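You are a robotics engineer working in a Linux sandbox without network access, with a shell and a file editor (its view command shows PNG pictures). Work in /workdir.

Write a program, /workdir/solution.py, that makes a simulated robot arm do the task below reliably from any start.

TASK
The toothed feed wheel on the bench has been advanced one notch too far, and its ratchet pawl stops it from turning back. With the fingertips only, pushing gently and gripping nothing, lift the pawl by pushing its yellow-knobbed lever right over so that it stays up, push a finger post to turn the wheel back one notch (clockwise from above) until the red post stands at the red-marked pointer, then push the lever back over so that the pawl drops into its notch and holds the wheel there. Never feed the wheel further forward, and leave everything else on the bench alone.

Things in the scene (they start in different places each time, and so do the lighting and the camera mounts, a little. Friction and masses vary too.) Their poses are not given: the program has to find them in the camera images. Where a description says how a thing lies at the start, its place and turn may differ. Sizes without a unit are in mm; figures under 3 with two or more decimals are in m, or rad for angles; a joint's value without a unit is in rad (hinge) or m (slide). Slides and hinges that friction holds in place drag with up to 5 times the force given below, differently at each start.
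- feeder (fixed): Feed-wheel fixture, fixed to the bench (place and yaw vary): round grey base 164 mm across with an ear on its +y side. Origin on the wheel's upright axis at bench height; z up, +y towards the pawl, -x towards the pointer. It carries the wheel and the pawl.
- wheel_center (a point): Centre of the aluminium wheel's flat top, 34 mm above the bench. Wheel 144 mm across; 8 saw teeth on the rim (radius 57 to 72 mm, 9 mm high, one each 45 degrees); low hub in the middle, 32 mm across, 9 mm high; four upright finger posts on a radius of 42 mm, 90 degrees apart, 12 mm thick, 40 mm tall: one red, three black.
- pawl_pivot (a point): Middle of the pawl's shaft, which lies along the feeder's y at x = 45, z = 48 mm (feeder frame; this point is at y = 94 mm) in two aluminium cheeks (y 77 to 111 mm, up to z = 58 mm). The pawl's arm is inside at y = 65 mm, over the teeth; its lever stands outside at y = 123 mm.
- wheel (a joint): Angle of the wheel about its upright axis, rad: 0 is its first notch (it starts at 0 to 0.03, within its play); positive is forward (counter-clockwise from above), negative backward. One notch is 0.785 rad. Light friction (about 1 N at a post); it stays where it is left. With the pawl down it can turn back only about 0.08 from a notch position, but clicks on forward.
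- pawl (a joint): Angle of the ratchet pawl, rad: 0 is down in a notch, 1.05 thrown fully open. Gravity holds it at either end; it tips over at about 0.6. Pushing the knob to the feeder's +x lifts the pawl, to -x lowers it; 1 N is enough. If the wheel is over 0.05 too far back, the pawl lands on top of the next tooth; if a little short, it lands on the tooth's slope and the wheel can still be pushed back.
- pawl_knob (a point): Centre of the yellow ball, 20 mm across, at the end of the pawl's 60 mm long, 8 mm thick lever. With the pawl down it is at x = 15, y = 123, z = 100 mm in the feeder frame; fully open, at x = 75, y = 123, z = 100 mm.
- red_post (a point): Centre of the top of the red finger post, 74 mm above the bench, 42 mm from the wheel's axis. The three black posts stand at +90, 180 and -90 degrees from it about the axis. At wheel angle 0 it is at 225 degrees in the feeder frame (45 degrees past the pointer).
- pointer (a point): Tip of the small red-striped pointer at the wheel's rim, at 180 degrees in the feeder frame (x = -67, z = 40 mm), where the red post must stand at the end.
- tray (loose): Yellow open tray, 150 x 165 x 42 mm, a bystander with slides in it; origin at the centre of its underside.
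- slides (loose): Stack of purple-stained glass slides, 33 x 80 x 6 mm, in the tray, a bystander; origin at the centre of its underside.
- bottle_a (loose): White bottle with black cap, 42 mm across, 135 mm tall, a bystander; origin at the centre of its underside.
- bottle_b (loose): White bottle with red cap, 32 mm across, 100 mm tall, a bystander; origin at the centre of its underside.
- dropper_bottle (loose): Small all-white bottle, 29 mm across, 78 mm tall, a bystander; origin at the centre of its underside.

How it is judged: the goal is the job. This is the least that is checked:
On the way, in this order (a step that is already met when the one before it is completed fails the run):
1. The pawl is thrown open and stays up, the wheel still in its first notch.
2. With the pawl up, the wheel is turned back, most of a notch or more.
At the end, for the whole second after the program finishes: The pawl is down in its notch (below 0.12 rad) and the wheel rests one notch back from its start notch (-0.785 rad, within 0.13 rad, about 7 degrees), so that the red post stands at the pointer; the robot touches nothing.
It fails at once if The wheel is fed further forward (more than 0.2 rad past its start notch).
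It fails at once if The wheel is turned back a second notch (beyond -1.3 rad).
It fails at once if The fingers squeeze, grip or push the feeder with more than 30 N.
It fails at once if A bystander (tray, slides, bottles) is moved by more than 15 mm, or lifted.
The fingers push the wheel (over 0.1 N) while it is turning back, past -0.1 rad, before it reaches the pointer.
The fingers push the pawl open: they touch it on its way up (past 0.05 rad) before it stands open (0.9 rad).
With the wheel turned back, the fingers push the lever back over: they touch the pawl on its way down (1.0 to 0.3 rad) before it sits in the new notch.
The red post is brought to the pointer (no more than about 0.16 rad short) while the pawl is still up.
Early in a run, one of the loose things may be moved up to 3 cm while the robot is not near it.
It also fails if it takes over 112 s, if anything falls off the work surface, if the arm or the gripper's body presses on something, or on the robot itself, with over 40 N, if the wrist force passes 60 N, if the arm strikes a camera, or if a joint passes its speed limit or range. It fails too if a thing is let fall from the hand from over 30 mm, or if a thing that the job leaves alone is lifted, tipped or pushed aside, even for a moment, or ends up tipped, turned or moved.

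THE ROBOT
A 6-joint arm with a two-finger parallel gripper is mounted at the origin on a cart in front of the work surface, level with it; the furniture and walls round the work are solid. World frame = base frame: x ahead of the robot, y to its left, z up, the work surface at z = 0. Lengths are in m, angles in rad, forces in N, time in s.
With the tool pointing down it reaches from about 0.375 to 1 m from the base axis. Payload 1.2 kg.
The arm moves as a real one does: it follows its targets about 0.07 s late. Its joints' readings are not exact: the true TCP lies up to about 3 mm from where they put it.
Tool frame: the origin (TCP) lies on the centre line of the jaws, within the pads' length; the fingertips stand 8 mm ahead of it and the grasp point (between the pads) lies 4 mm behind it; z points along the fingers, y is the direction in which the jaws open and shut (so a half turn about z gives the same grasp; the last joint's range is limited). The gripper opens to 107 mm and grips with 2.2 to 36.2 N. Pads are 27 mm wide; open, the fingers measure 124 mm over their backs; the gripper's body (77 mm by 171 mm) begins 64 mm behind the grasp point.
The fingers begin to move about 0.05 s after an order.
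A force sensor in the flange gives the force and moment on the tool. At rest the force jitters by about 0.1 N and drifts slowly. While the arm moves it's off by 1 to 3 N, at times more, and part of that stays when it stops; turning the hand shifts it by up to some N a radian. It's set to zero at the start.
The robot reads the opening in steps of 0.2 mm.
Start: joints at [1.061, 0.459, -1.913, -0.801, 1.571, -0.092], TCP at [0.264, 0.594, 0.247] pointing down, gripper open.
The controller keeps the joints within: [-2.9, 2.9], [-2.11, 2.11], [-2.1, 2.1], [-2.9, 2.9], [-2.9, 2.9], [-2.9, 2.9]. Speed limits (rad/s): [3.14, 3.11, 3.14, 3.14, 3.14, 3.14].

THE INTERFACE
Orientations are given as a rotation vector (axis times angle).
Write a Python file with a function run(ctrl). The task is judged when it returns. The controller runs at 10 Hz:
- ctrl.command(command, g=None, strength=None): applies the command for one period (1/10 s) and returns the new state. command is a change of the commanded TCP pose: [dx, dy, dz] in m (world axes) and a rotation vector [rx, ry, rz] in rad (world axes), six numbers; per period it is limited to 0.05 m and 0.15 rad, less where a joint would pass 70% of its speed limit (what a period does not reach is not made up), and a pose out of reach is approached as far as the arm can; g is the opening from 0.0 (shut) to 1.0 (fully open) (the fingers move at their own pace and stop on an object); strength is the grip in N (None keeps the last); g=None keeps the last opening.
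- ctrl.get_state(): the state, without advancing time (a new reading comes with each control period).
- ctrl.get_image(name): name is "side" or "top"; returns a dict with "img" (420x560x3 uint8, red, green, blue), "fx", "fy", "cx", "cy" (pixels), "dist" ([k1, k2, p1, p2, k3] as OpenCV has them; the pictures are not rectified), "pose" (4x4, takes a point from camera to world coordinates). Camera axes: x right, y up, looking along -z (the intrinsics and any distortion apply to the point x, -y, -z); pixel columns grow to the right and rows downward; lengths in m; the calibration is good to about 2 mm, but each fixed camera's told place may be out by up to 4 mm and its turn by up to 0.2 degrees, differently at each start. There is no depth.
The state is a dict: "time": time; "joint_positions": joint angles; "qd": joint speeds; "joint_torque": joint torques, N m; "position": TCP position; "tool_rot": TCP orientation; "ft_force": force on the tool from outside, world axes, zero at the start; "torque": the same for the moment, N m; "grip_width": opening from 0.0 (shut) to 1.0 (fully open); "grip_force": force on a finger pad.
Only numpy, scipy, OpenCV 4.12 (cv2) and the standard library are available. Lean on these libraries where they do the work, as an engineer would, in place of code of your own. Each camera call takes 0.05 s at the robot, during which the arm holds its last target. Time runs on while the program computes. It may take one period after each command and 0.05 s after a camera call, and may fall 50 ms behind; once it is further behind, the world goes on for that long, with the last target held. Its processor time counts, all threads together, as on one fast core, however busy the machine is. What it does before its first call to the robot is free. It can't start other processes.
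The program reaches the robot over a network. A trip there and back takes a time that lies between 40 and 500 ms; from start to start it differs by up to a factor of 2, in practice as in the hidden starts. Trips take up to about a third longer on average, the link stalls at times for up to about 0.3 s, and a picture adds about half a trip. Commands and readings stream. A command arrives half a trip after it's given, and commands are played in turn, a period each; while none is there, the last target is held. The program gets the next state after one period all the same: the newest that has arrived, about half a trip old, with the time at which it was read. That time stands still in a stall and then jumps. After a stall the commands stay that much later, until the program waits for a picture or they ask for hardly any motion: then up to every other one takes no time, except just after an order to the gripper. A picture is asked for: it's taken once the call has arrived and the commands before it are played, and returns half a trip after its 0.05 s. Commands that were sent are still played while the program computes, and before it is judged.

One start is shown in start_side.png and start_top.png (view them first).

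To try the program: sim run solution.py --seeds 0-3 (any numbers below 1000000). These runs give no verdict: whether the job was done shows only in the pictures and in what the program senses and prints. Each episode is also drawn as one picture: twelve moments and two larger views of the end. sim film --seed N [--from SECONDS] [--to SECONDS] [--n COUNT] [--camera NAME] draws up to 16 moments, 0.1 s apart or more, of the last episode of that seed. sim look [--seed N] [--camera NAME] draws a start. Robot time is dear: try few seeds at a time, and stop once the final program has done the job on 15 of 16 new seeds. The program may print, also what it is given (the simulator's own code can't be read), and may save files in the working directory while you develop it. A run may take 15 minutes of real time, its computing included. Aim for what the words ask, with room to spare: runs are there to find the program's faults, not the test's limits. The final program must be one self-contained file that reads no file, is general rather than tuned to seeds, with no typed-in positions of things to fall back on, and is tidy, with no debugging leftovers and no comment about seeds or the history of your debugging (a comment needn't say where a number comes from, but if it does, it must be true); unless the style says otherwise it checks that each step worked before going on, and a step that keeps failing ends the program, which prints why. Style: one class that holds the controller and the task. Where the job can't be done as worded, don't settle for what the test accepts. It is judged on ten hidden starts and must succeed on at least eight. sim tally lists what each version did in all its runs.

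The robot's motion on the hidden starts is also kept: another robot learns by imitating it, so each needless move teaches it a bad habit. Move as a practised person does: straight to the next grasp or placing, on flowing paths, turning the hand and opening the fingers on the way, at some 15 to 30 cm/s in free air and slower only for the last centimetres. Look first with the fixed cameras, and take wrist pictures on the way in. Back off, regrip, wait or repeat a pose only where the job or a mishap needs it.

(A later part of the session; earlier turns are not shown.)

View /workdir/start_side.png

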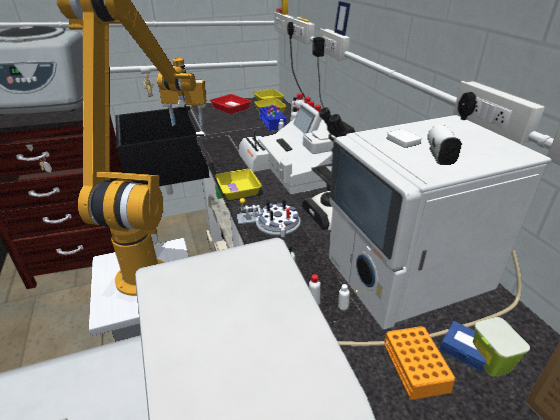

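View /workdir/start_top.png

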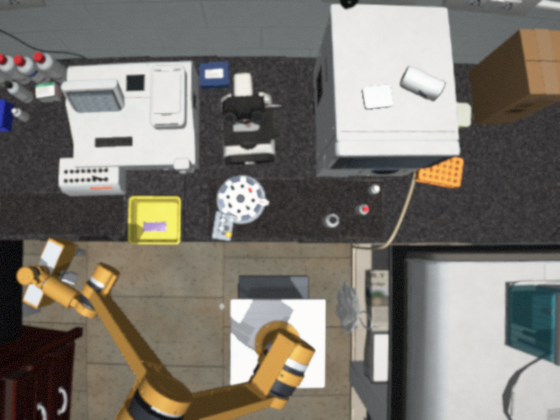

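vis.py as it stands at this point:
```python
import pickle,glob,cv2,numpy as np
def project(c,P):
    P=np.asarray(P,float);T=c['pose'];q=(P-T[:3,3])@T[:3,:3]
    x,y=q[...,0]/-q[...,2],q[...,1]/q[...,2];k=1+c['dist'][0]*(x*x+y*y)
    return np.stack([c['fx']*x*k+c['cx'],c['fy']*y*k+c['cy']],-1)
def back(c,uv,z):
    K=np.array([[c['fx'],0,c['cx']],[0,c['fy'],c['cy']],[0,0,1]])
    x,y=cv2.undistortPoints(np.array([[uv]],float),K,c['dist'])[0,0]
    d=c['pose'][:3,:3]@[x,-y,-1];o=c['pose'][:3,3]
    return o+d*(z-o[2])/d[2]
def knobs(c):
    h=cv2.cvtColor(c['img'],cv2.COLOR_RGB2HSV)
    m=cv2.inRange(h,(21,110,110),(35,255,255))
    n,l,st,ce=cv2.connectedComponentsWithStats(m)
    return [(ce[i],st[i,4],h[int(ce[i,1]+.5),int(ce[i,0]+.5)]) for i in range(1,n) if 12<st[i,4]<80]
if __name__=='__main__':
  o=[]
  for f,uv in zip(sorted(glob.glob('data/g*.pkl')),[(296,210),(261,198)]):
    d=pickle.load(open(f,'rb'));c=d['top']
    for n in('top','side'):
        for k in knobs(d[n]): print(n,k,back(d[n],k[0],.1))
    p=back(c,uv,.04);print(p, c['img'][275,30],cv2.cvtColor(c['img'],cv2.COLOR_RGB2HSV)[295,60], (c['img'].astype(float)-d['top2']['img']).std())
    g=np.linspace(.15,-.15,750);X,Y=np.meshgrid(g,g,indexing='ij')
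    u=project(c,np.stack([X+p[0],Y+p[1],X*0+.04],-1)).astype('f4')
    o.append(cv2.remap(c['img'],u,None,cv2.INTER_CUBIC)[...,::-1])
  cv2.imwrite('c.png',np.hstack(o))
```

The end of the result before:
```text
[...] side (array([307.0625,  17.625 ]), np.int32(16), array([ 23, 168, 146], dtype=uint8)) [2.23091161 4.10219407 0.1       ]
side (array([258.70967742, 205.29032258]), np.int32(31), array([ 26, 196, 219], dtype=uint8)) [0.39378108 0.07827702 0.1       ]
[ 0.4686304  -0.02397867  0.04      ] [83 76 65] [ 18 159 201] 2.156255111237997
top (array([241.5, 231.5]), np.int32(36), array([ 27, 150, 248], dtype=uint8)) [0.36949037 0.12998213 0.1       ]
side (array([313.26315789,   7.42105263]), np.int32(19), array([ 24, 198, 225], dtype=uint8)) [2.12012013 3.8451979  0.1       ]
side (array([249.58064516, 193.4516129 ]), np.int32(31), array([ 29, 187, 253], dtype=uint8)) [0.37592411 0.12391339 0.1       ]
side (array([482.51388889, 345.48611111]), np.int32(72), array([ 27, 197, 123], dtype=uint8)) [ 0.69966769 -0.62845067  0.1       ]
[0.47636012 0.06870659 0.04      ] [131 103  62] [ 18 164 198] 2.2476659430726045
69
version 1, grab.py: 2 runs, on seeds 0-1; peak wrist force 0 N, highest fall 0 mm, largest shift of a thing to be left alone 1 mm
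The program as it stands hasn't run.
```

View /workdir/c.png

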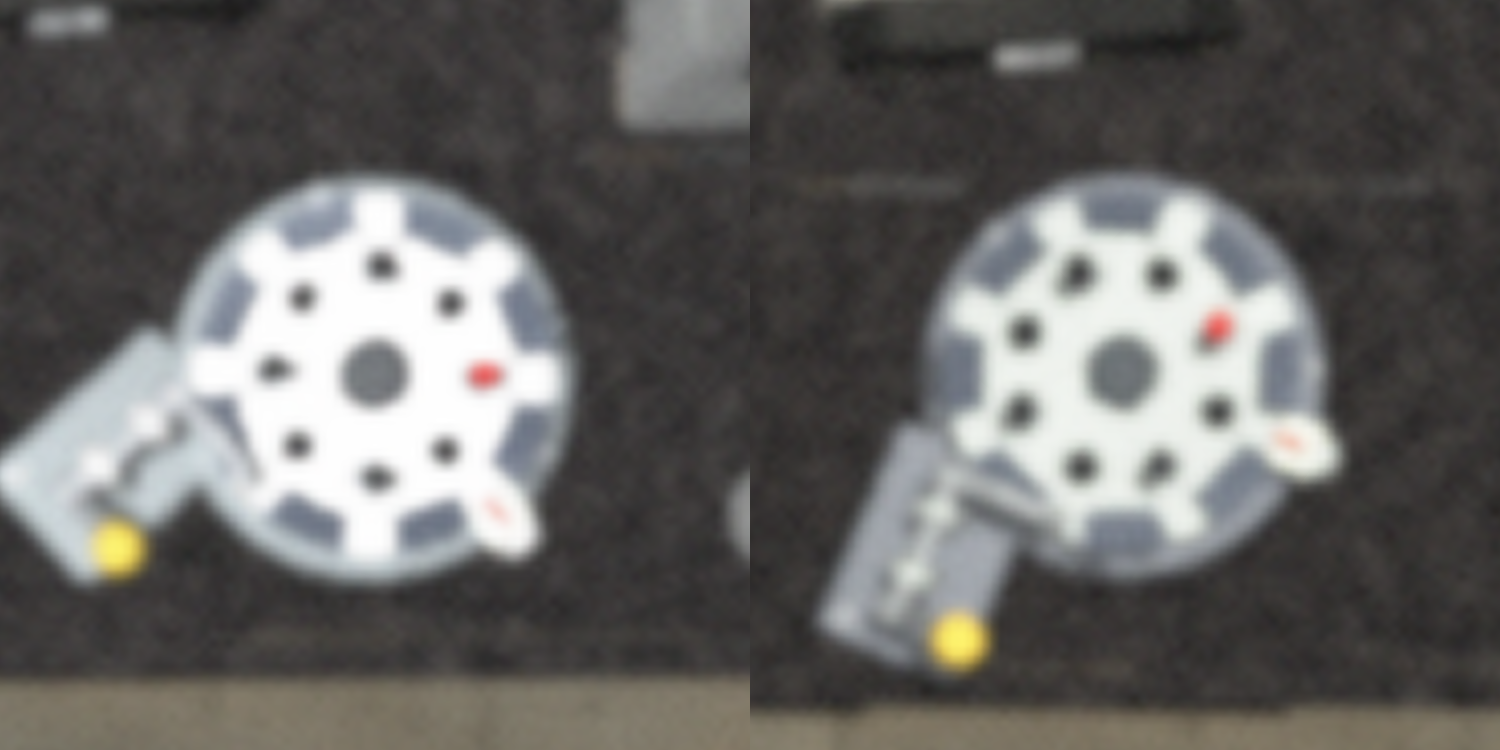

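```bash
cd /workdir; cat > hover.py <<'E'
import numpy as np, pickle
from scipy.spatial.transform import Rotation as R
def run(ctrl):
    log=[];ims=[]
    s=ctrl.get_state();P=[s['position'].copy(),R.from_rotvec(s['tool_rot'])]
    def go(p,yaw,T,g=0,tilt=0):
        p0,r0=P;p=np.array(p);r=R.from_euler('z',yaw,degrees=True)*R.from_euler('y',tilt,degrees=True)*R.from_euler('x',np.pi)
        dr=(r*r0.inv()).as_rotvec();t=np.linspace(0,1,int(T*10)+1);u=np.diff(t*t*(3-2*t));c=p0.copy()
        for d in u:
            c=c+(p-p0)*d
            log.append((ctrl.command(np.r_[(p-p0)*d,dr*d],g=g),c))
        P[:]=p,r
    def look():
        for i in range(3): log.append((ctrl.command(np.zeros(6)),P[0]))
        ims.append((ctrl.get_image('top'),ctrl.get_image('side'),ctrl.get_state()))
        s=ims[-1][2];print(s['time'],P[0],s['position']-P[0],s['joint_positions'],s['ft_force'])
    look()
    c=np.array([.4764,.0687]);yaw=np.degrees(np.arctan2(.130-.0687,.3695-.4764)-np.arctan2(123,15));a=np.radians(yaw)
    W=lambda x,y,z:np.r_[c+np.array([[np.cos(a),-np.sin(a)],[np.sin(a),np.cos(a)]])@[x,y],z]
    go(W(.045,.123,.14),yaw-90,2.6);look()
    go(W(-.052,.02,.105),yaw-67.5,1.2);look()
    go(W(-.015,.036,.105),yaw-67.5,.6);look()
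    go(W(-.02,.123,.16),yaw-90,1);look()
    go([.33,.05,.16],0,1);look()
    go([.38,.2,.2],40,1.5,tilt=15);look()
    pickle.dump((log,ims),open('data/hover.pkl','wb'))
E
sim run hover.py --seeds 1; python3 -c "
import pickle,cv2,numpy as np
log,ims=pickle.load(open('data/hover.pkl','rb'))
o=[np.vstack([cv2.resize(t['img'][130:290,170:330,::-1],None,fx=3,fy=3,interpolation=cv2.INTER_CUBIC),cv2.resize(s['img'][100:260,180:340,::-1],None,fx=3,fy=3,interpolation=cv2.INTER_CUBIC)]) for t,s,_ in ims[1:5]]
cv2.imwrite('c.png',np.hstack(o))
np.set_printoptions(precision=4,suppress=True,linewidth=150)
for s,c in log[:70]: print(round(s['time'],2),c,s['position'],s['ft_force'].round(1),round(s['grip_width'],2))
"
```

View /workdir/c.png

```text
seed 1: ran (21.01 s)
  peaks (forces smoothed over 0.04 s; joint_speed as a share of its limit): {'wrist_N': 2.82, 'joint_speed': 0.24}
  printed:
    1.4167 [0.26359569 0.59381202 0.24585511] [4.67406853e-06 1.37442013e-06 2.01094708e-06] [ 1.06059498  0.45912431 -1.91327488 -0.80004564  1.57079951 -0.09240161] [-0.00463004  0.13603516 -0.12780186]
    5.6833 [0.38057115 0.15797952 0.14      ] [0.11143293 0.11718273 0.06889767] [ 0.39187351  0.40731098 -2.09820188 -0.82189758  1.60148484  0.78880895] [-5.86958529  1.27844765  0.29515247]
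    8.5667 [0.43775695 0.02856629 0.105     ] [0.11652427 0.11912953 0.07078958] [ 0.17163471  0.48314184 -2.09823985 -0.89709843  1.52739741  0.17988536] [-4.7058855   0.05339301  1.30700249]
    10.925 [0.4374004 0.068876  0.105    ] [0.11506349 0.11886685 0.06979156] [ 0.23752543  0.49668281 -2.0696345  -0.87656371  1.53512379  0.2455324 ] [-4.29830761 -0.12036211  0.41733902]
    13.575 [0.35530064 0.09809295 0.16      ] [0.13787422 0.12808327 0.08092672] [ 0.31047661  0.32432926 -2.09817948 -0.71491085  1.59335037  0.70734788] [-6.18878654  1.92989737  1.45533529]
    16.3167 [0.33 0.05 0.16] [0.16347243 0.13872725 0.09548483] [ 0.26936515  0.28389054 -2.09824432 -0.65657764  1.52616115  0.27196905] [-4.58531535  0.31519536  0.39191834]
    19.525 [0.38 0.2  0.2 ] [0.1619764  0.1383442  0.09428726] [ 0.51494548  0.47910788 -1.58538088 -0.11182334  1.41569226 -0.1655585 ] [-0.31782699 -0.63020797  0.43517945]
seed 1 drawn, picture: /workdir/pics/film_3_1.png
1 run
0.0 [0.2636 0.5938 0.2459] [0.2636 0.5938 0.2459] [0. 0. 0.] 1.0
0.0 [0.2636 0.5938 0.2459] [0.2636 0.5938 0.2459] [0. 0. 0.] 1.0
0.07 [0.2636 0.5938 0.2459] [0.2636 0.5938 0.2459] [ 0.2  0.  -0.1] 1.0
1.43 [0.2641 0.5919 0.2454] [0.2636 0.5938 0.2459] [ 0.3  0.1 -0.2] 1.0
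1.53 [0.2656 0.5865 0.2441] [0.2636 0.5938 0.2459] [-0.2  0.1  0.2] 1.0
1.72 [0.2679 0.5777 0.242 ] [0.2636 0.5938 0.2459] [-0.   0.   0.2] 1.0
1.83 [0.271  0.566  0.2391] [0.2636 0.5938 0.2459] [-0.2 -0.2 -0.2] 1.0
1.93 [0.2749 0.5517 0.2356] [0.2637 0.5934 0.2456] [ 0.6  0.3 -0. ] 0.95
1.97 [0.2794 0.5349 0.2315] [0.2638 0.5928 0.2453] [-0.1  1.6  0.6] 0.89
2.14 [0.2845 0.516  0.227 ] [0.2664 0.5833 0.2431] [-0.5  2.1 -0.4] 0.56
2.23 [0.29   0.4954 0.222 ] [0.2689 0.5742 0.2413] [ 1.7  0.9 -0.2] 0.38
2.33 [0.2959 0.4733 0.2166] [0.2715 0.5646 0.2393] [-0.5  0.8  0.2] 0.2
2.41 [0.3022 0.45   0.2109] [0.2745 0.5545 0.237 ] [-0.6  0.9  0.5] 0.05
2.53 [0.3087 0.4258 0.205 ] [0.2797 0.5341 0.2319] [-1.4  1.3  0. ] 0.0
2.62 [0.3153 0.401  0.199 ] [0.2843 0.5181 0.2282] [-1.6  0.3  0.8] 0.0
2.73 [0.3221 0.3759 0.1929] [0.2958 0.5049 0.228 ] [-2.2 -0.1  0.7] 0.0
2.83 [0.3288 0.3508 0.1868] [0.3091 0.4943 0.2284] [-1.9  0.2  0.4] 0.0
2.9 [0.3355 0.326  0.1808] [0.3182 0.4864 0.2282] [-3.   0.6 -0.3] 0.0
3.01 [0.342  0.3018 0.1749] [0.3337 0.4723 0.2278] [-3.7  0.4  0.4] 0.0
3.1 [0.3482 0.2785 0.1693] [0.3473 0.4594 0.2275] [-3.1 -0.3 -0.2] 0.0
3.17 [0.3542 0.2564 0.1639] [0.3586 0.4483 0.2271] [-2.5 -0.8  0.5] 0.0
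3.33 [0.3597 0.2357 0.1589] [0.3826 0.4234 0.2258] [-4.9  0.1 -1.2] 0.0
3.42 [0.3648 0.2169 0.1543] [0.3963 0.4082 0.2248] [-2.5  1.1  0.2] 0.0
3.5 [0.3693 0.2001 0.1502] [0.4072 0.3956 0.2241] [-4.2  0.7 -1. ] 0.0
3.6 [0.3731 0.1858 0.1467] [0.4213 0.3786 0.2232] [-4.1 -0.4 -1.4] 0.0
3.69 [0.3763 0.174  0.1439] [0.4335 0.3632 0.222 ] [-5.4 -0.3 -1. ] 0.0
3.83 [0.3786 0.1653 0.1418] [0.4496 0.3415 0.2196] [-4.4  0.2 -0.9] 0.0
3.93 [0.3801 0.1599 0.1405] [0.4612 0.325  0.2176] [-6.   1.1 -1.4] 0.0
4.03 [0.3806 0.158  0.14  ] [0.47   0.3117 0.2157] [-5.5  2.  -0.4] 0.0
4.13 [0.3806 0.158  0.14  ] [0.4766 0.3011 0.2139] [-5.2  0.9  0.5] 0.0
4.17 [0.3806 0.158  0.14  ] [0.4789 0.2975 0.2132] [-5.9  1.3  0.4] 0.0
4.27 [0.3806 0.158  0.14  ] [0.4846 0.2877 0.2113] [-5.1  1.   0.7] 0.0
5.74 [0.3817 0.1554 0.1393] [0.492  0.2752 0.2089] [-6.   1.4  0.3] 0.0
5.88 [0.3848 0.1484 0.1374] [0.492  0.2752 0.2089] [-6.1  1.1  0.3] 0.0
5.97 [0.3895 0.1378 0.1345] [0.492  0.2752 0.2089] [-6.1  1.5  0.4] 0.0
6.08 [0.3954 0.1244 0.1309] [0.492  0.2752 0.2089] [-6.   1.3  0.5] 0.0
6.18 [0.4021 0.1093 0.1268] [0.4925 0.2746 0.2089] [-6.4  1.4  0.5] 0.0
6.28 [0.4092 0.0933 0.1225] [0.4948 0.2709 0.2082] [-6.6  2.  -0.2] 0.0
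6.37 [0.4162 0.0772 0.1182] [0.4985 0.2643 0.2066] [-6.1  1.4 -0.5] 0.0
6.47 [0.4229 0.0621 0.1141] [0.5041 0.2541 0.204 ] [-5.4  1.3 -0.5] 0.0
6.58 [0.4288 0.0488 0.1105] [0.5123 0.2388 0.2003] [-6.2  1.2  1.4] 0.0
6.66 [0.4335 0.0382 0.1076] [0.5181 0.2275 0.1974] [-6.2  0.6  0.3] 0.0
6.76 [0.4366 0.0311 0.1057] [0.526  0.2116 0.1933] [-4.9  0.2  1.3] 0.0
6.86 [0.4378 0.0286 0.105 ] [0.5336 0.1957 0.189 ] [-4.   1.9  0.3] 0.0
6.96 [0.4378 0.0286 0.105 ] [0.5405 0.1807 0.185 ] [-5.7  1.3  1. ] 0.0
7.08 [0.4378 0.0286 0.105 ] [0.5471 0.1655 0.1808] [-5.1  0.5  1.1] 0.0
7.18 [0.4378 0.0286 0.105 ] [0.5514 0.1549 0.1776] [-5.5  0.6 -0.6] 0.0
8.67 [0.4377 0.0316 0.105 ] [0.5543 0.1477 0.1758] [-4.7  0.3  1.5] 0.0
8.75 [0.4377 0.039  0.105 ] [0.5543 0.1477 0.1758] [-4.3  0.1  1.5] 0.0
8.88 [0.4376 0.0487 0.105 ] [0.5543 0.1477 0.1758] [-4.5  0.1  1.5] 0.0
8.93 [0.4375 0.0584 0.105 ] [0.5543 0.1477 0.1758] [-4.6  0.   1.3] 0.0
9.03 [0.4374 0.0659 0.105 ] [0.5543 0.1477 0.1758] [-4.4  0.   1.3] 0.0
9.16 [0.4374 0.0689 0.105 ] [0.5534 0.1505 0.1757] [-4.  -0.9  1.7] 0.0
9.26 [0.4374 0.0689 0.105 ] [0.5505 0.1573 0.1744] [-4.3  0.6  0.9] 0.0
9.35 [0.4374 0.0689 0.105 ] [0.5467 0.1656 0.1719] [-4.6 -0.2  0.9] 0.0
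9.45 [0.4374 0.0689 0.105 ] [0.5424 0.1745 0.169 ] [-4.7  0.4  0.4] 0.0
11.03 [0.4351 0.0697 0.1065] [0.5525 0.1877 0.1748] [-4.   0.2  0.4] 0.0
11.12 [0.4289 0.0719 0.1107] [0.5525 0.1877 0.1748] [-4.1  0.1  0.4] 0.0
11.13 [0.4197 0.0752 0.1169] [0.5525 0.1877 0.1748] [-4.3  0.1  0.8] 0.0
11.22 [0.4085 0.0792 0.1244] [0.5525 0.1877 0.1748] [-4.3 -0.2  0.3] 0.0
11.39 [0.3964 0.0835 0.1325] [0.5524 0.1878 0.1749] [-3.5  0.   0.1] 0.0
11.49 [0.3842 0.0878 0.1406] [0.5501 0.1883 0.1764] [-3.3 -0.4 -0.3] 0.0
11.62 [0.373  0.0918 0.1481] [0.5438 0.1907 0.1816] [-4.  -0.5 -0.1] 0.0
11.7 [0.3638 0.0951 0.1543] [0.5384 0.1925 0.1844] [-5.4  0.4 -1. ] 0.0
11.8 [0.3576 0.0973 0.1585] [0.5327 0.1952 0.1894] [-4.4  0.2 -0.1] 0.0
11.9 [0.3553 0.0981 0.16  ] [0.5265 0.2007 0.1983] [-5.   1.   1.5] 0.0
12.03 [0.3553 0.0981 0.16  ] [0.5163 0.2091 0.2127] [-4.1  0.1  0.7] 0.0
12.07 [0.3553 0.0981 0.16  ] [0.5131 0.2116 0.217 ] [-4.1  1.6 -0.8] 0.0
12.22 [0.3553 0.0981 0.16  ] [0.503  0.2192 0.2301] [-4.9  1.8  1.4] 0.0
13.68 [0.3546 0.0967 0.16  ] [0.4932 0.2262 0.2409] [-5.8  1.9  1.2] 0.0
```

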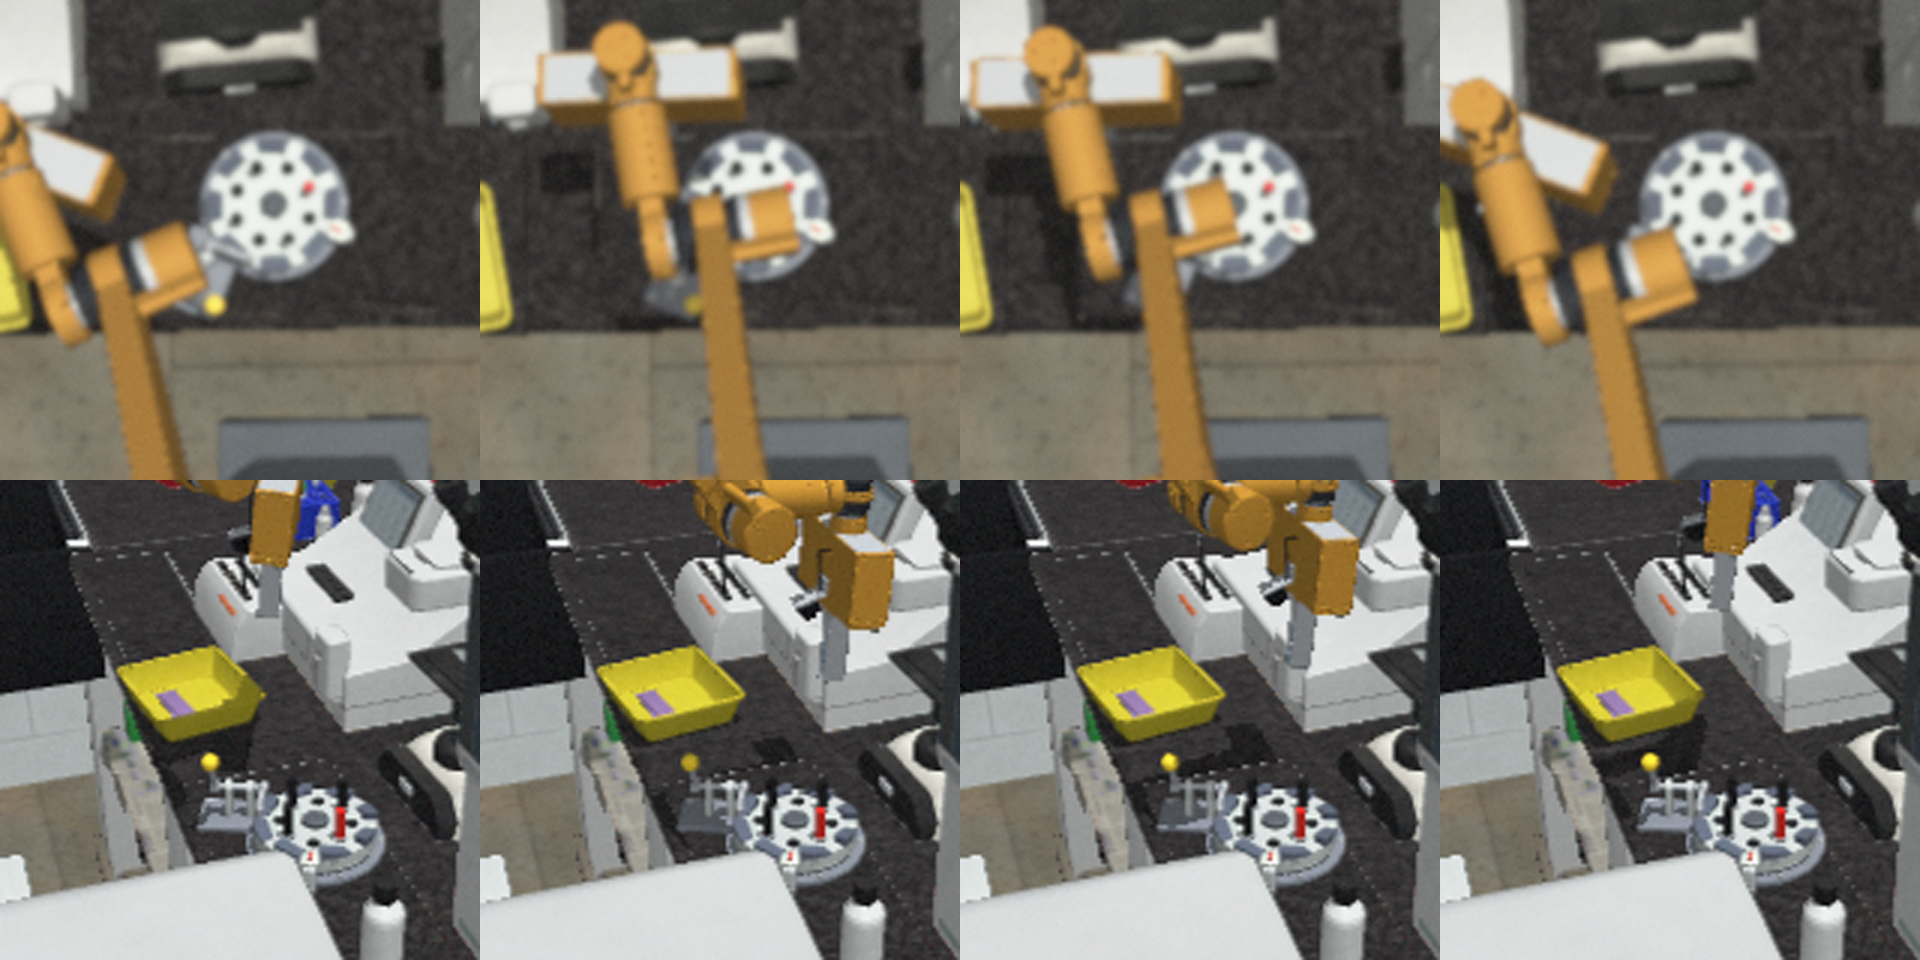

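```bash
cd /workdir; cat > kin.py <<'E'
import pickle,numpy as np
from scipy.spatial.transform import Rotation as R
from scipy.optimize import least_squares
np.set_printoptions(precision=4,suppress=True,linewidth=150)
log,ims=pickle.load(open('data/hover.pkl','rb'))
Q=np.array([s['joint_positions'] for s,_ in log]);P=np.array([s['position'] for s,_ in log]);RR=R.from_rotvec([s['tool_rot'] for s,_ in log])
import itertools
best=[]
for sg in itertools.product([1,-1],repeat=5):
  for off in range(4):
    r=R.from_euler('z',Q[:,0:1])*R.from_euler('y',(sg[0]*Q[:,1]+sg[1]*Q[:,2]+sg[2]*Q[:,3]+off*np.pi/2)[:,None])*R.from_euler('x',(sg[3]*(Q[:,4]-np.pi/2))[:,None])*R.from_euler('z',sg[4]*Q[:,5:6])
    d=r.inv()*RR;best.append(((d*d.mean().inv()).magnitude().max(),sg,off,d.mean().as_rotvec()))
best.sort(key=lambda b:b[0]);print(*best[:4],sep='\n')
_,sg,off,_=best[0]
r1=R.from_euler('z',Q[:,0:1]);a2=sg[0]*Q[:,1];a3=a2+sg[1]*Q[:,2];a4=a3+sg[2]*Q[:,3]+off*np.pi/2
M=[r1.as_matrix()]+[(r1*R.from_euler('y',a[:,None])).as_matrix()[:,:,[0,2]] for a in(a2,a3,a4)]+[RR.as_matrix()[:,:,2:]]
A=np.concatenate(M,2).reshape(-1,10);x,*_=np.linalg.lstsq(A,P.ravel(),rcond=1e-5);print(x,np.abs(A@x-P.ravel()).max(),np.linalg.svd(A)[1])
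print(Q.min(0),Q.max(0))
E
python3 kin.py
```

View /workdir/pics/film_3_1.png

```text
(np.float64(1.3412985306121947e-15), (1, -1, 1, 1, -1), 3, array([ 3.1416,  0.    , -0.    ]))
(np.float64(1.4904529071579673e-15), (1, -1, 1, -1, 1), 1, array([ 0.    , -0.    ,  3.1416]))
(np.float64(0.2560649240120781), (1, -1, 1, -1, -1), 3, array([ 3.1059,  0.    , -0.0017]))
(np.float64(0.2560649240120785), (1, -1, 1, 1, 1), 1, array([ 0.0017, -0.056 ,  3.1411]))
[ 0.      0.06    0.2636 -0.      0.5184  0.      0.3791  0.1538 -0.      0.2098] 6.661338147750939e-16 [22.3042 19.955  10.0011  1.4007  1.17    0.5936  0.5718  0.3487  0.3226  0.2515]
[ 0.1716  0.2839 -2.0982 -0.9223  1.425  -0.1338] [ 1.0606  0.4967 -1.6403 -0.1465  1.6015  0.7888]
```

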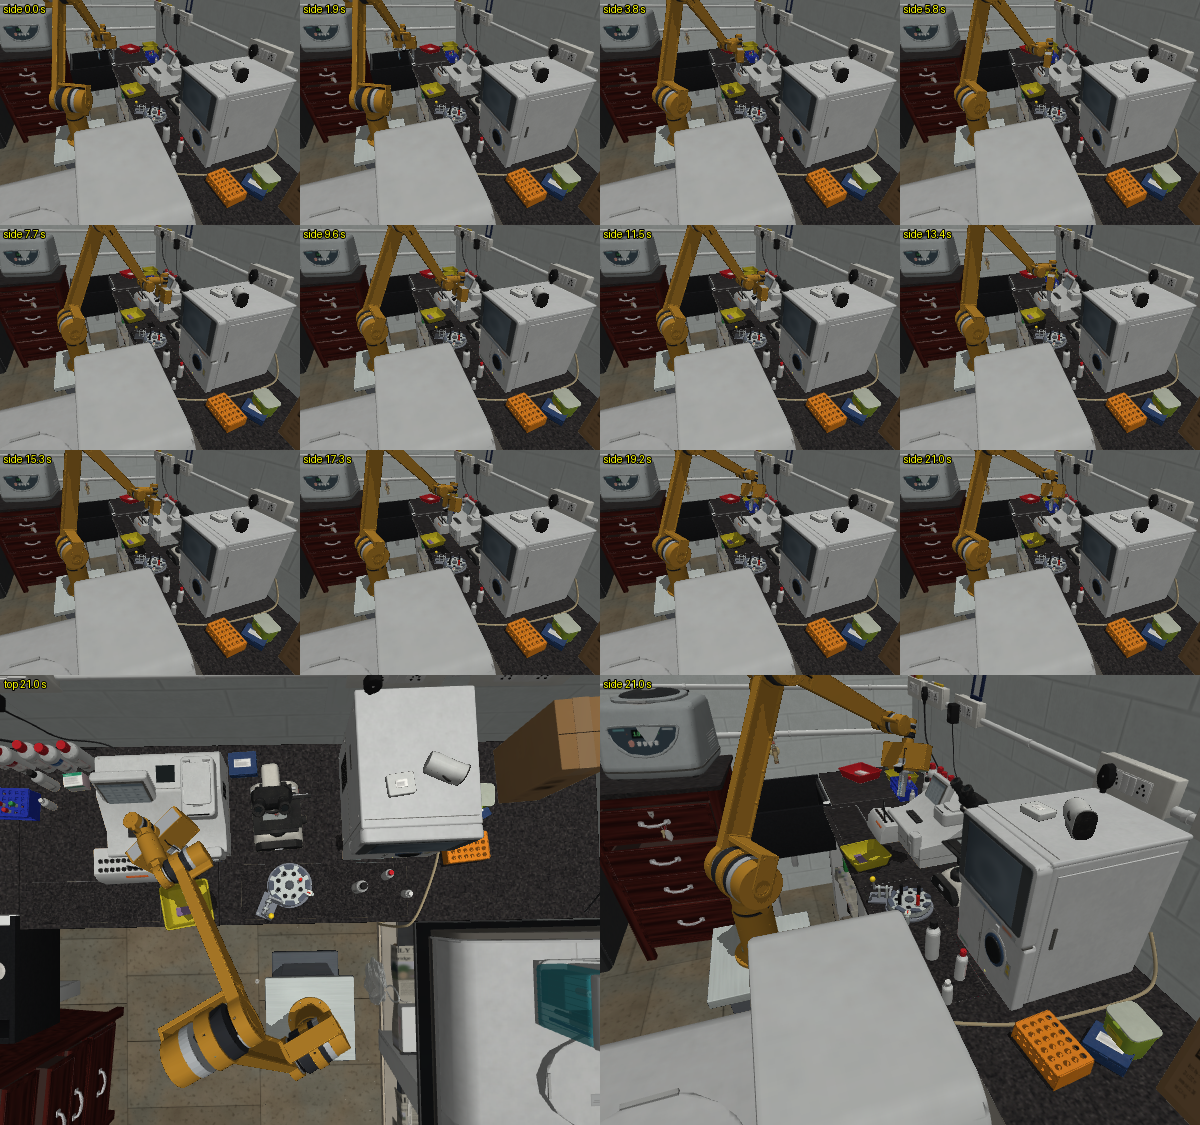

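```bash
cd /workdir; python3 -c "
import pickle,cv2,numpy as np,glob
d=pickle.load(open(sorted(glob.glob('data/g*'))[1],'rb'))
a=cv2.resize(d['top']['img'][70:230,210:370,::-1],None,fx=6,fy=6,interpolation=cv2.INTER_CUBIC)
b=cv2.resize(d['side']['img'][80:240,250:410,::-1],None,fx=6,fy=6,interpolation=cv2.INTER_CUBIC)
o=np.hstack([a,b]);cv2.imwrite('c.png',(255*(o/255)**.55).astype('u1'))
"
```

View /workdir/c.png

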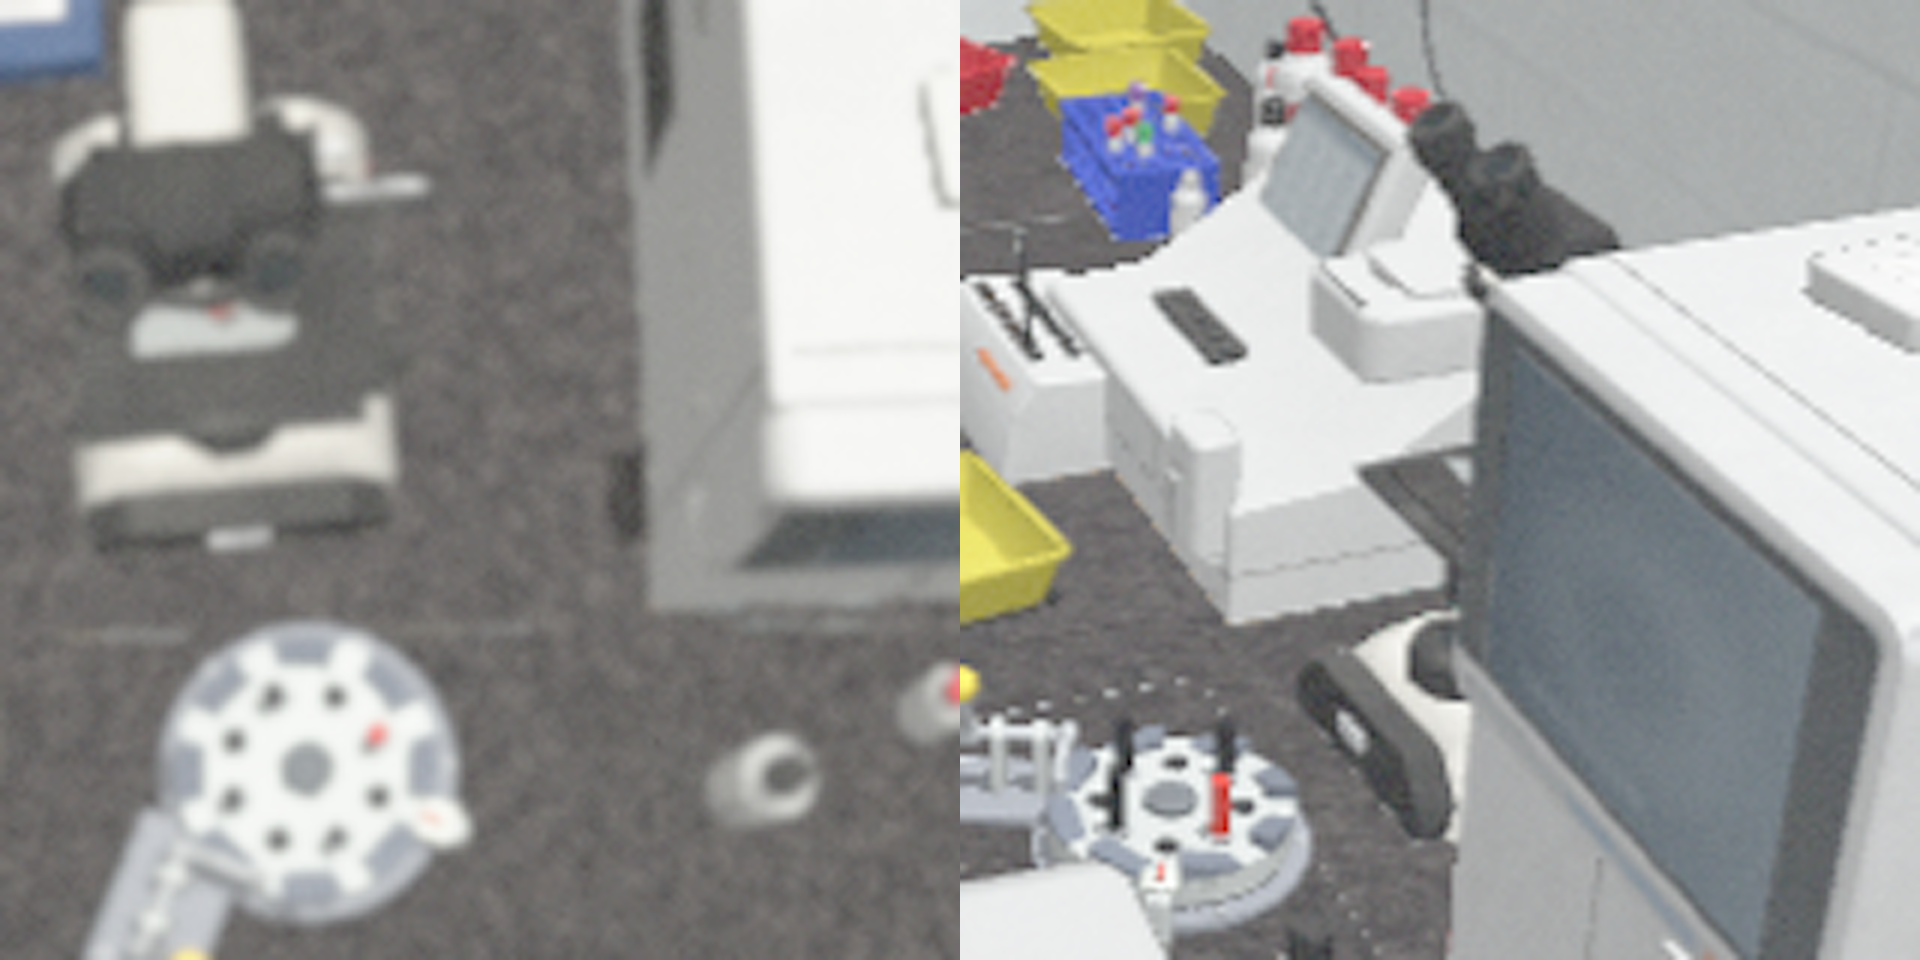

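```bash
cd /workdir; cat > tri.py <<'E'
from vis import *
np.set_printoptions(precision=3,suppress=True)
def tri(d,a,b):
    A=0;B=0
    for c,uv in((d[0],a),(d[1],b)):
        o=c['pose'][:3,3];v=back(c,uv,0)-o;v/=np.linalg.norm(v);M=np.eye(3)-np.outer(v,v);A=A+M;B=B+M@o
    return np.linalg.solve(A,B)
d=pickle.load(open(sorted(glob.glob('data/g*'))[1],'rb'));d=(d['top'],d['side'])
for n,a,b in[('eyeL',(108,280),(1440,122)),('eyeR',(280,265),(1505,162)),('instr',(775,495),(1490,290)),('stage',(80,375),(1358,468)),('anal',(0,0),(0,0))][:4]:
    print(n,tri(d,(210+a[0]/6-.5,70+a[1]/6-.5),(250+(b[0]-960)/6-.5,80+b[1]/6-.5)))
log,ims=pickle.load(open('data/hover.pkl','rb'))
t,s,st=ims[2];q=st['joint_positions']
from scipy.spatial.transform import Rotation as R
R1=R.from_euler('z',q[0]).as_matrix()
a2=q[1];a3=a2-q[2];W=np.array([.5184*np.sin(a2)+.3791*np.sin(a3),0,.2636+.5184*np.cos(a2)+.3791*np.cos(a3)])
print('wrist',W,'tcp',R1.T@st['position'])
o=[]
for c,(u0,v0) in((t,(170,120)),(s,(200,70))):
    im=cv2.resize(c['img'][v0:v0+150,u0:u0+150,::-1],None,fx=6,fy=6,interpolation=cv2.INTER_CUBIC)
    for P in [W+[dx,dy,0] for dx in(-.04,0,.04) for dy in np.arange(-.12,.121,.04)]+[R1.T@st['position']+[0,0,z] for z in(-.008,.068,.21,.28)]+[R1.T@st['position']+[-.08,0,z] for z in(.06,.08,.1)]:
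        u=(project(c,R1@P)-[u0,v0]+.5)*6;cv2.circle(im,tuple(u.astype(int).tolist()),4,(255,0,0),-1)
    o.append(im)
cv2.imwrite('c.png',np.hstack(o))
E
python3 tri.py
```

View /workdir/c.png

```text
eyeL [0.657 0.14  0.39 ]
eyeR [0.661 0.07  0.392]
instr [ 0.56  -0.125  0.415]
stage [0.654 0.18  0.167]
wrist [0.442 0.    0.402] tcp [0.571 0.051 0.176]
```

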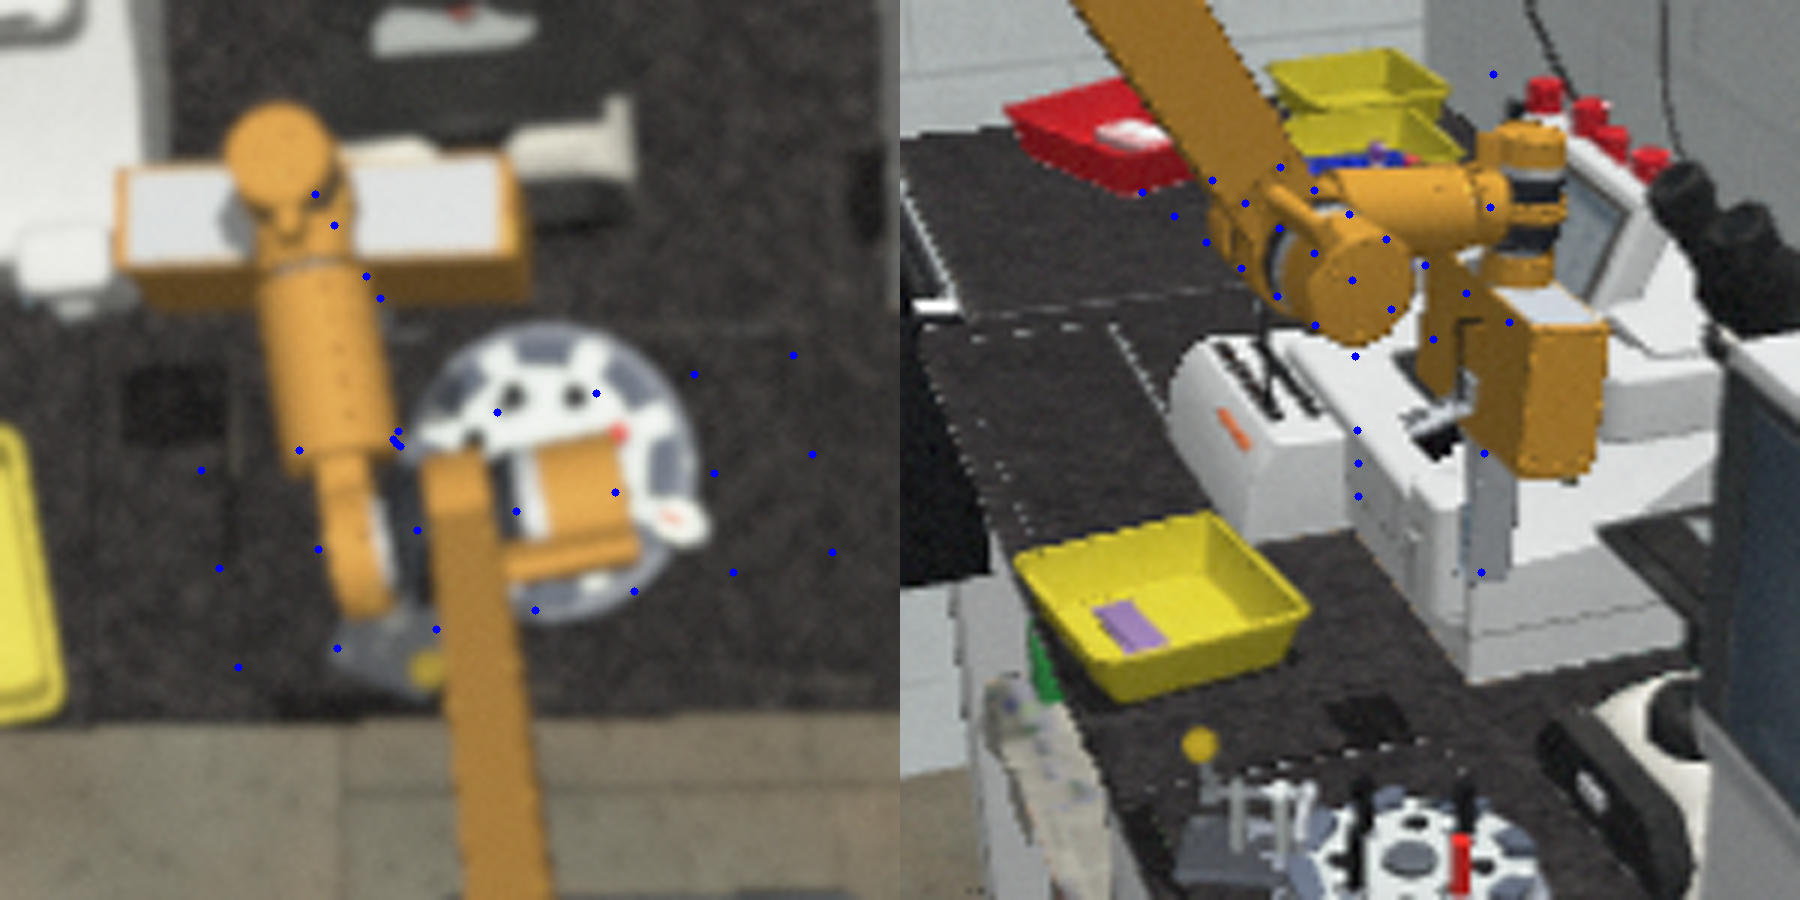

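```bash
cd /workdir; cat > stats.py <<'E'
from vis import *
d=pickle.load(open(sorted(glob.glob('data/g*'))[1],'rb'));c=dict(d['top'])
ref=cv2.cvtColor(c['img'],cv2.COLOR_RGB2GRAY)
orb=cv2.SIFT_create();k0,d0=orb.detectAndCompute(ref,None)
yy,xx=np.mgrid[-26:27,-26:27];rr=np.hypot(xx,yy);T=np.where(rr<5,.3,np.where(rr<18,1,np.where(rr<25,.6,0))).astype('f4')
acc=[];out=[]
for i in range(2,70):
    im=cv2.imread(f'pics/look_{i}.png');g=cv2.cvtColor(im,cv2.COLOR_BGR2GRAY)
    mask=np.zeros_like(g);mask[50:180]=255;mask[240:,350:]=255
    k,dd=orb.detectAndCompute(g,mask);m=[a for a,b in cv2.BFMatcher().knnMatch(dd,d0,k=2) if a.distance<.7*b.distance]
    A,_=cv2.estimateAffinePartial2D(np.float32([k[a.queryIdx].pt for a in m]),np.float32([k0[a.trainIdx].pt for a in m]),ransacReprojThreshold=2)
    im=cv2.warpAffine(im,A,(560,420));g=cv2.cvtColor(im,cv2.COLOR_BGR2GRAY);c['img']=im[...,::-1].copy()
    r=cv2.matchTemplate(g[150:260,180:350].astype('f4'),T,cv2.TM_CCOEFF_NORMED);v,u=np.unravel_index(r.argmax(),r.shape);p=back(c,(u+206,v+176),.04)
    kn=min([back(c,k[0],.1) for k in knobs(c)],key=lambda k:np.linalg.norm(k-p))
    yaw=np.arctan2(*(kn-p)[1::-1])-np.arctan2(123,15)
    out.append([i+9-8,p[0],p[1],np.degrees(yaw),np.hypot(*kn[:2])])
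    gx=np.linspace(-.3,.3,600);X,Y=np.meshgrid(gx,-gx)
    P=np.stack([p[0]+np.cos(yaw)*X-np.sin(yaw)*Y,p[1]+np.sin(yaw)*X+np.cos(yaw)*Y,X*0+.11],-1)
    acc.append(cv2.remap(im,project(c,P).astype('f4'),None,cv2.INTER_LINEAR))
out=np.array(out);np.set_printoptions(precision=3,suppress=True);print(out[np.argsort(out[:,2])])
m=np.max(acc,0);m2=np.mean(acc,0).astype('u1')
for a in(m,m2):
  e=np.array([.924,.383]);n=np.array([-.383,.924]);f=np.array([-52,20])
  cv2.polylines(a,[np.int32([(f+e*x+n*y)*[1,-1]+300 for x,y in((-85,0),(-85,50),(125,50),(125,0))])],True,(255,0,0))
cv2.imwrite('c.png',np.hstack([m,m2]))
E
python3 stats.py
```

View /workdir/c.png

```text
[[  65.       0.478   -0.042   37.631    0.42 ]
 [  51.       0.501   -0.033   48.883    0.424]
 [  69.       0.501   -0.029   62.243    0.403]
 [  48.       0.478   -0.022   58.075    0.387]
 [  32.       0.488   -0.016   58.695    0.398]
 [  54.       0.481   -0.013   59.671    0.389]
 [  56.       0.478   -0.006   67.501    0.378]
 [  24.       0.465   -0.003   56.863    0.38 ]
 [  45.       0.485    0.      69.366    0.382]
 [  25.       0.498    0.003   94.257    0.378]
 [   5.       0.472    0.004   40.361    0.418]
 [  30.       0.482    0.01    75.142    0.374]
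 [   9.       0.501    0.019   82.496    0.387]
 [  20.       0.462    0.02    57.656    0.381]
 [  46.       0.495    0.023   84.866    0.381]
 [  60.       0.479    0.026   96.392    0.356]
 [  12.       0.472    0.027   41.707    0.421]
 [  31.       0.485    0.03    62.868    0.398]
 [  49.       0.489    0.036   78.585    0.382]
 [  17.       0.479    0.039   57.453    0.402]
 [  19.       0.479    0.039   44.297    0.427]
 [  39.       0.473    0.04    58.859    0.394]
 [  10.       0.499    0.049   72.736    0.401]
 [  37.       0.479    0.049   63.854    0.394]
 [  43.       0.489    0.052   76.337    0.386]
 [  26.       0.479    0.052   89.916    0.366]
 [  67.       0.489    0.055   80.466    0.383]
 [  38.       0.479    0.056   87.825    0.366]
 [  44.       0.476    0.056 -262.886    0.358]
 [   3.       0.476    0.056   86.784    0.364]
 [  23.       0.46     0.056   44.846    0.414]
 [  14.       0.493    0.068   93.132    0.378]
 [   4.       0.473    0.069   53.065    0.414]
 [  36.       0.473    0.072   80.418    0.37 ]
 [  16.       0.486    0.075   78.563    0.386]
 [  57.       0.486    0.082   78.326    0.39 ]
 [  35.       0.483    0.082   96.702    0.37 ]
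 [  42.       0.483    0.082   72.859    0.391]
 [  29.       0.486    0.085   83.112    0.385]
 [   8.       0.483    0.085   69.813    0.402]
 [  64.       0.503    0.088   78.279    0.407]
 [  27.       0.493    0.088   80.543    0.396]
 [  33.       0.48     0.088   75.205    0.388]
 [  22.       0.496    0.091   91.351    0.388]
 [  52.       0.49     0.091   68.173    0.411]
 [  21.       0.496    0.098   70.886    0.414]
 [  40.       0.487    0.104   68.149    0.412]
 [  47.       0.461    0.105   47.702    0.429]
 [  53.       0.467    0.108   94.48     0.361]
 [  58.       0.464    0.108   52.604    0.423]
 [  70.       0.484    0.111 -262.979    0.38 ]
 [  18.       0.48     0.111   70.332    0.407]
 [  68.       0.477    0.114   65.26     0.413]
 [   6.       0.487    0.117   82.11     0.397]
 [  61.       0.484    0.117   89.627    0.388]
 [  59.       0.49     0.124   80.314    0.405]
 [  50.       0.494    0.127 -261.966    0.394]
 [  11.       0.461    0.127   53.815    0.427]
 [  28.       0.497    0.13    68.107    0.435]
 [   7.       0.487    0.13    75.803    0.413]
 [  34.       0.471    0.131   87.863    0.382]
 [  41.       0.491    0.137   85.504    0.406]
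 [  62.       0.478    0.137   62.505    0.43 ]
 [  63.       0.488    0.143   82.657    0.408]
 [  55.       0.494    0.146   66.565    0.441]
 [  15.       0.478    0.156   56.737    0.45 ]
 [  66.       0.495    0.172   89.313    0.419]
 [  13.       0.488    0.186   80.141    0.433]]
```

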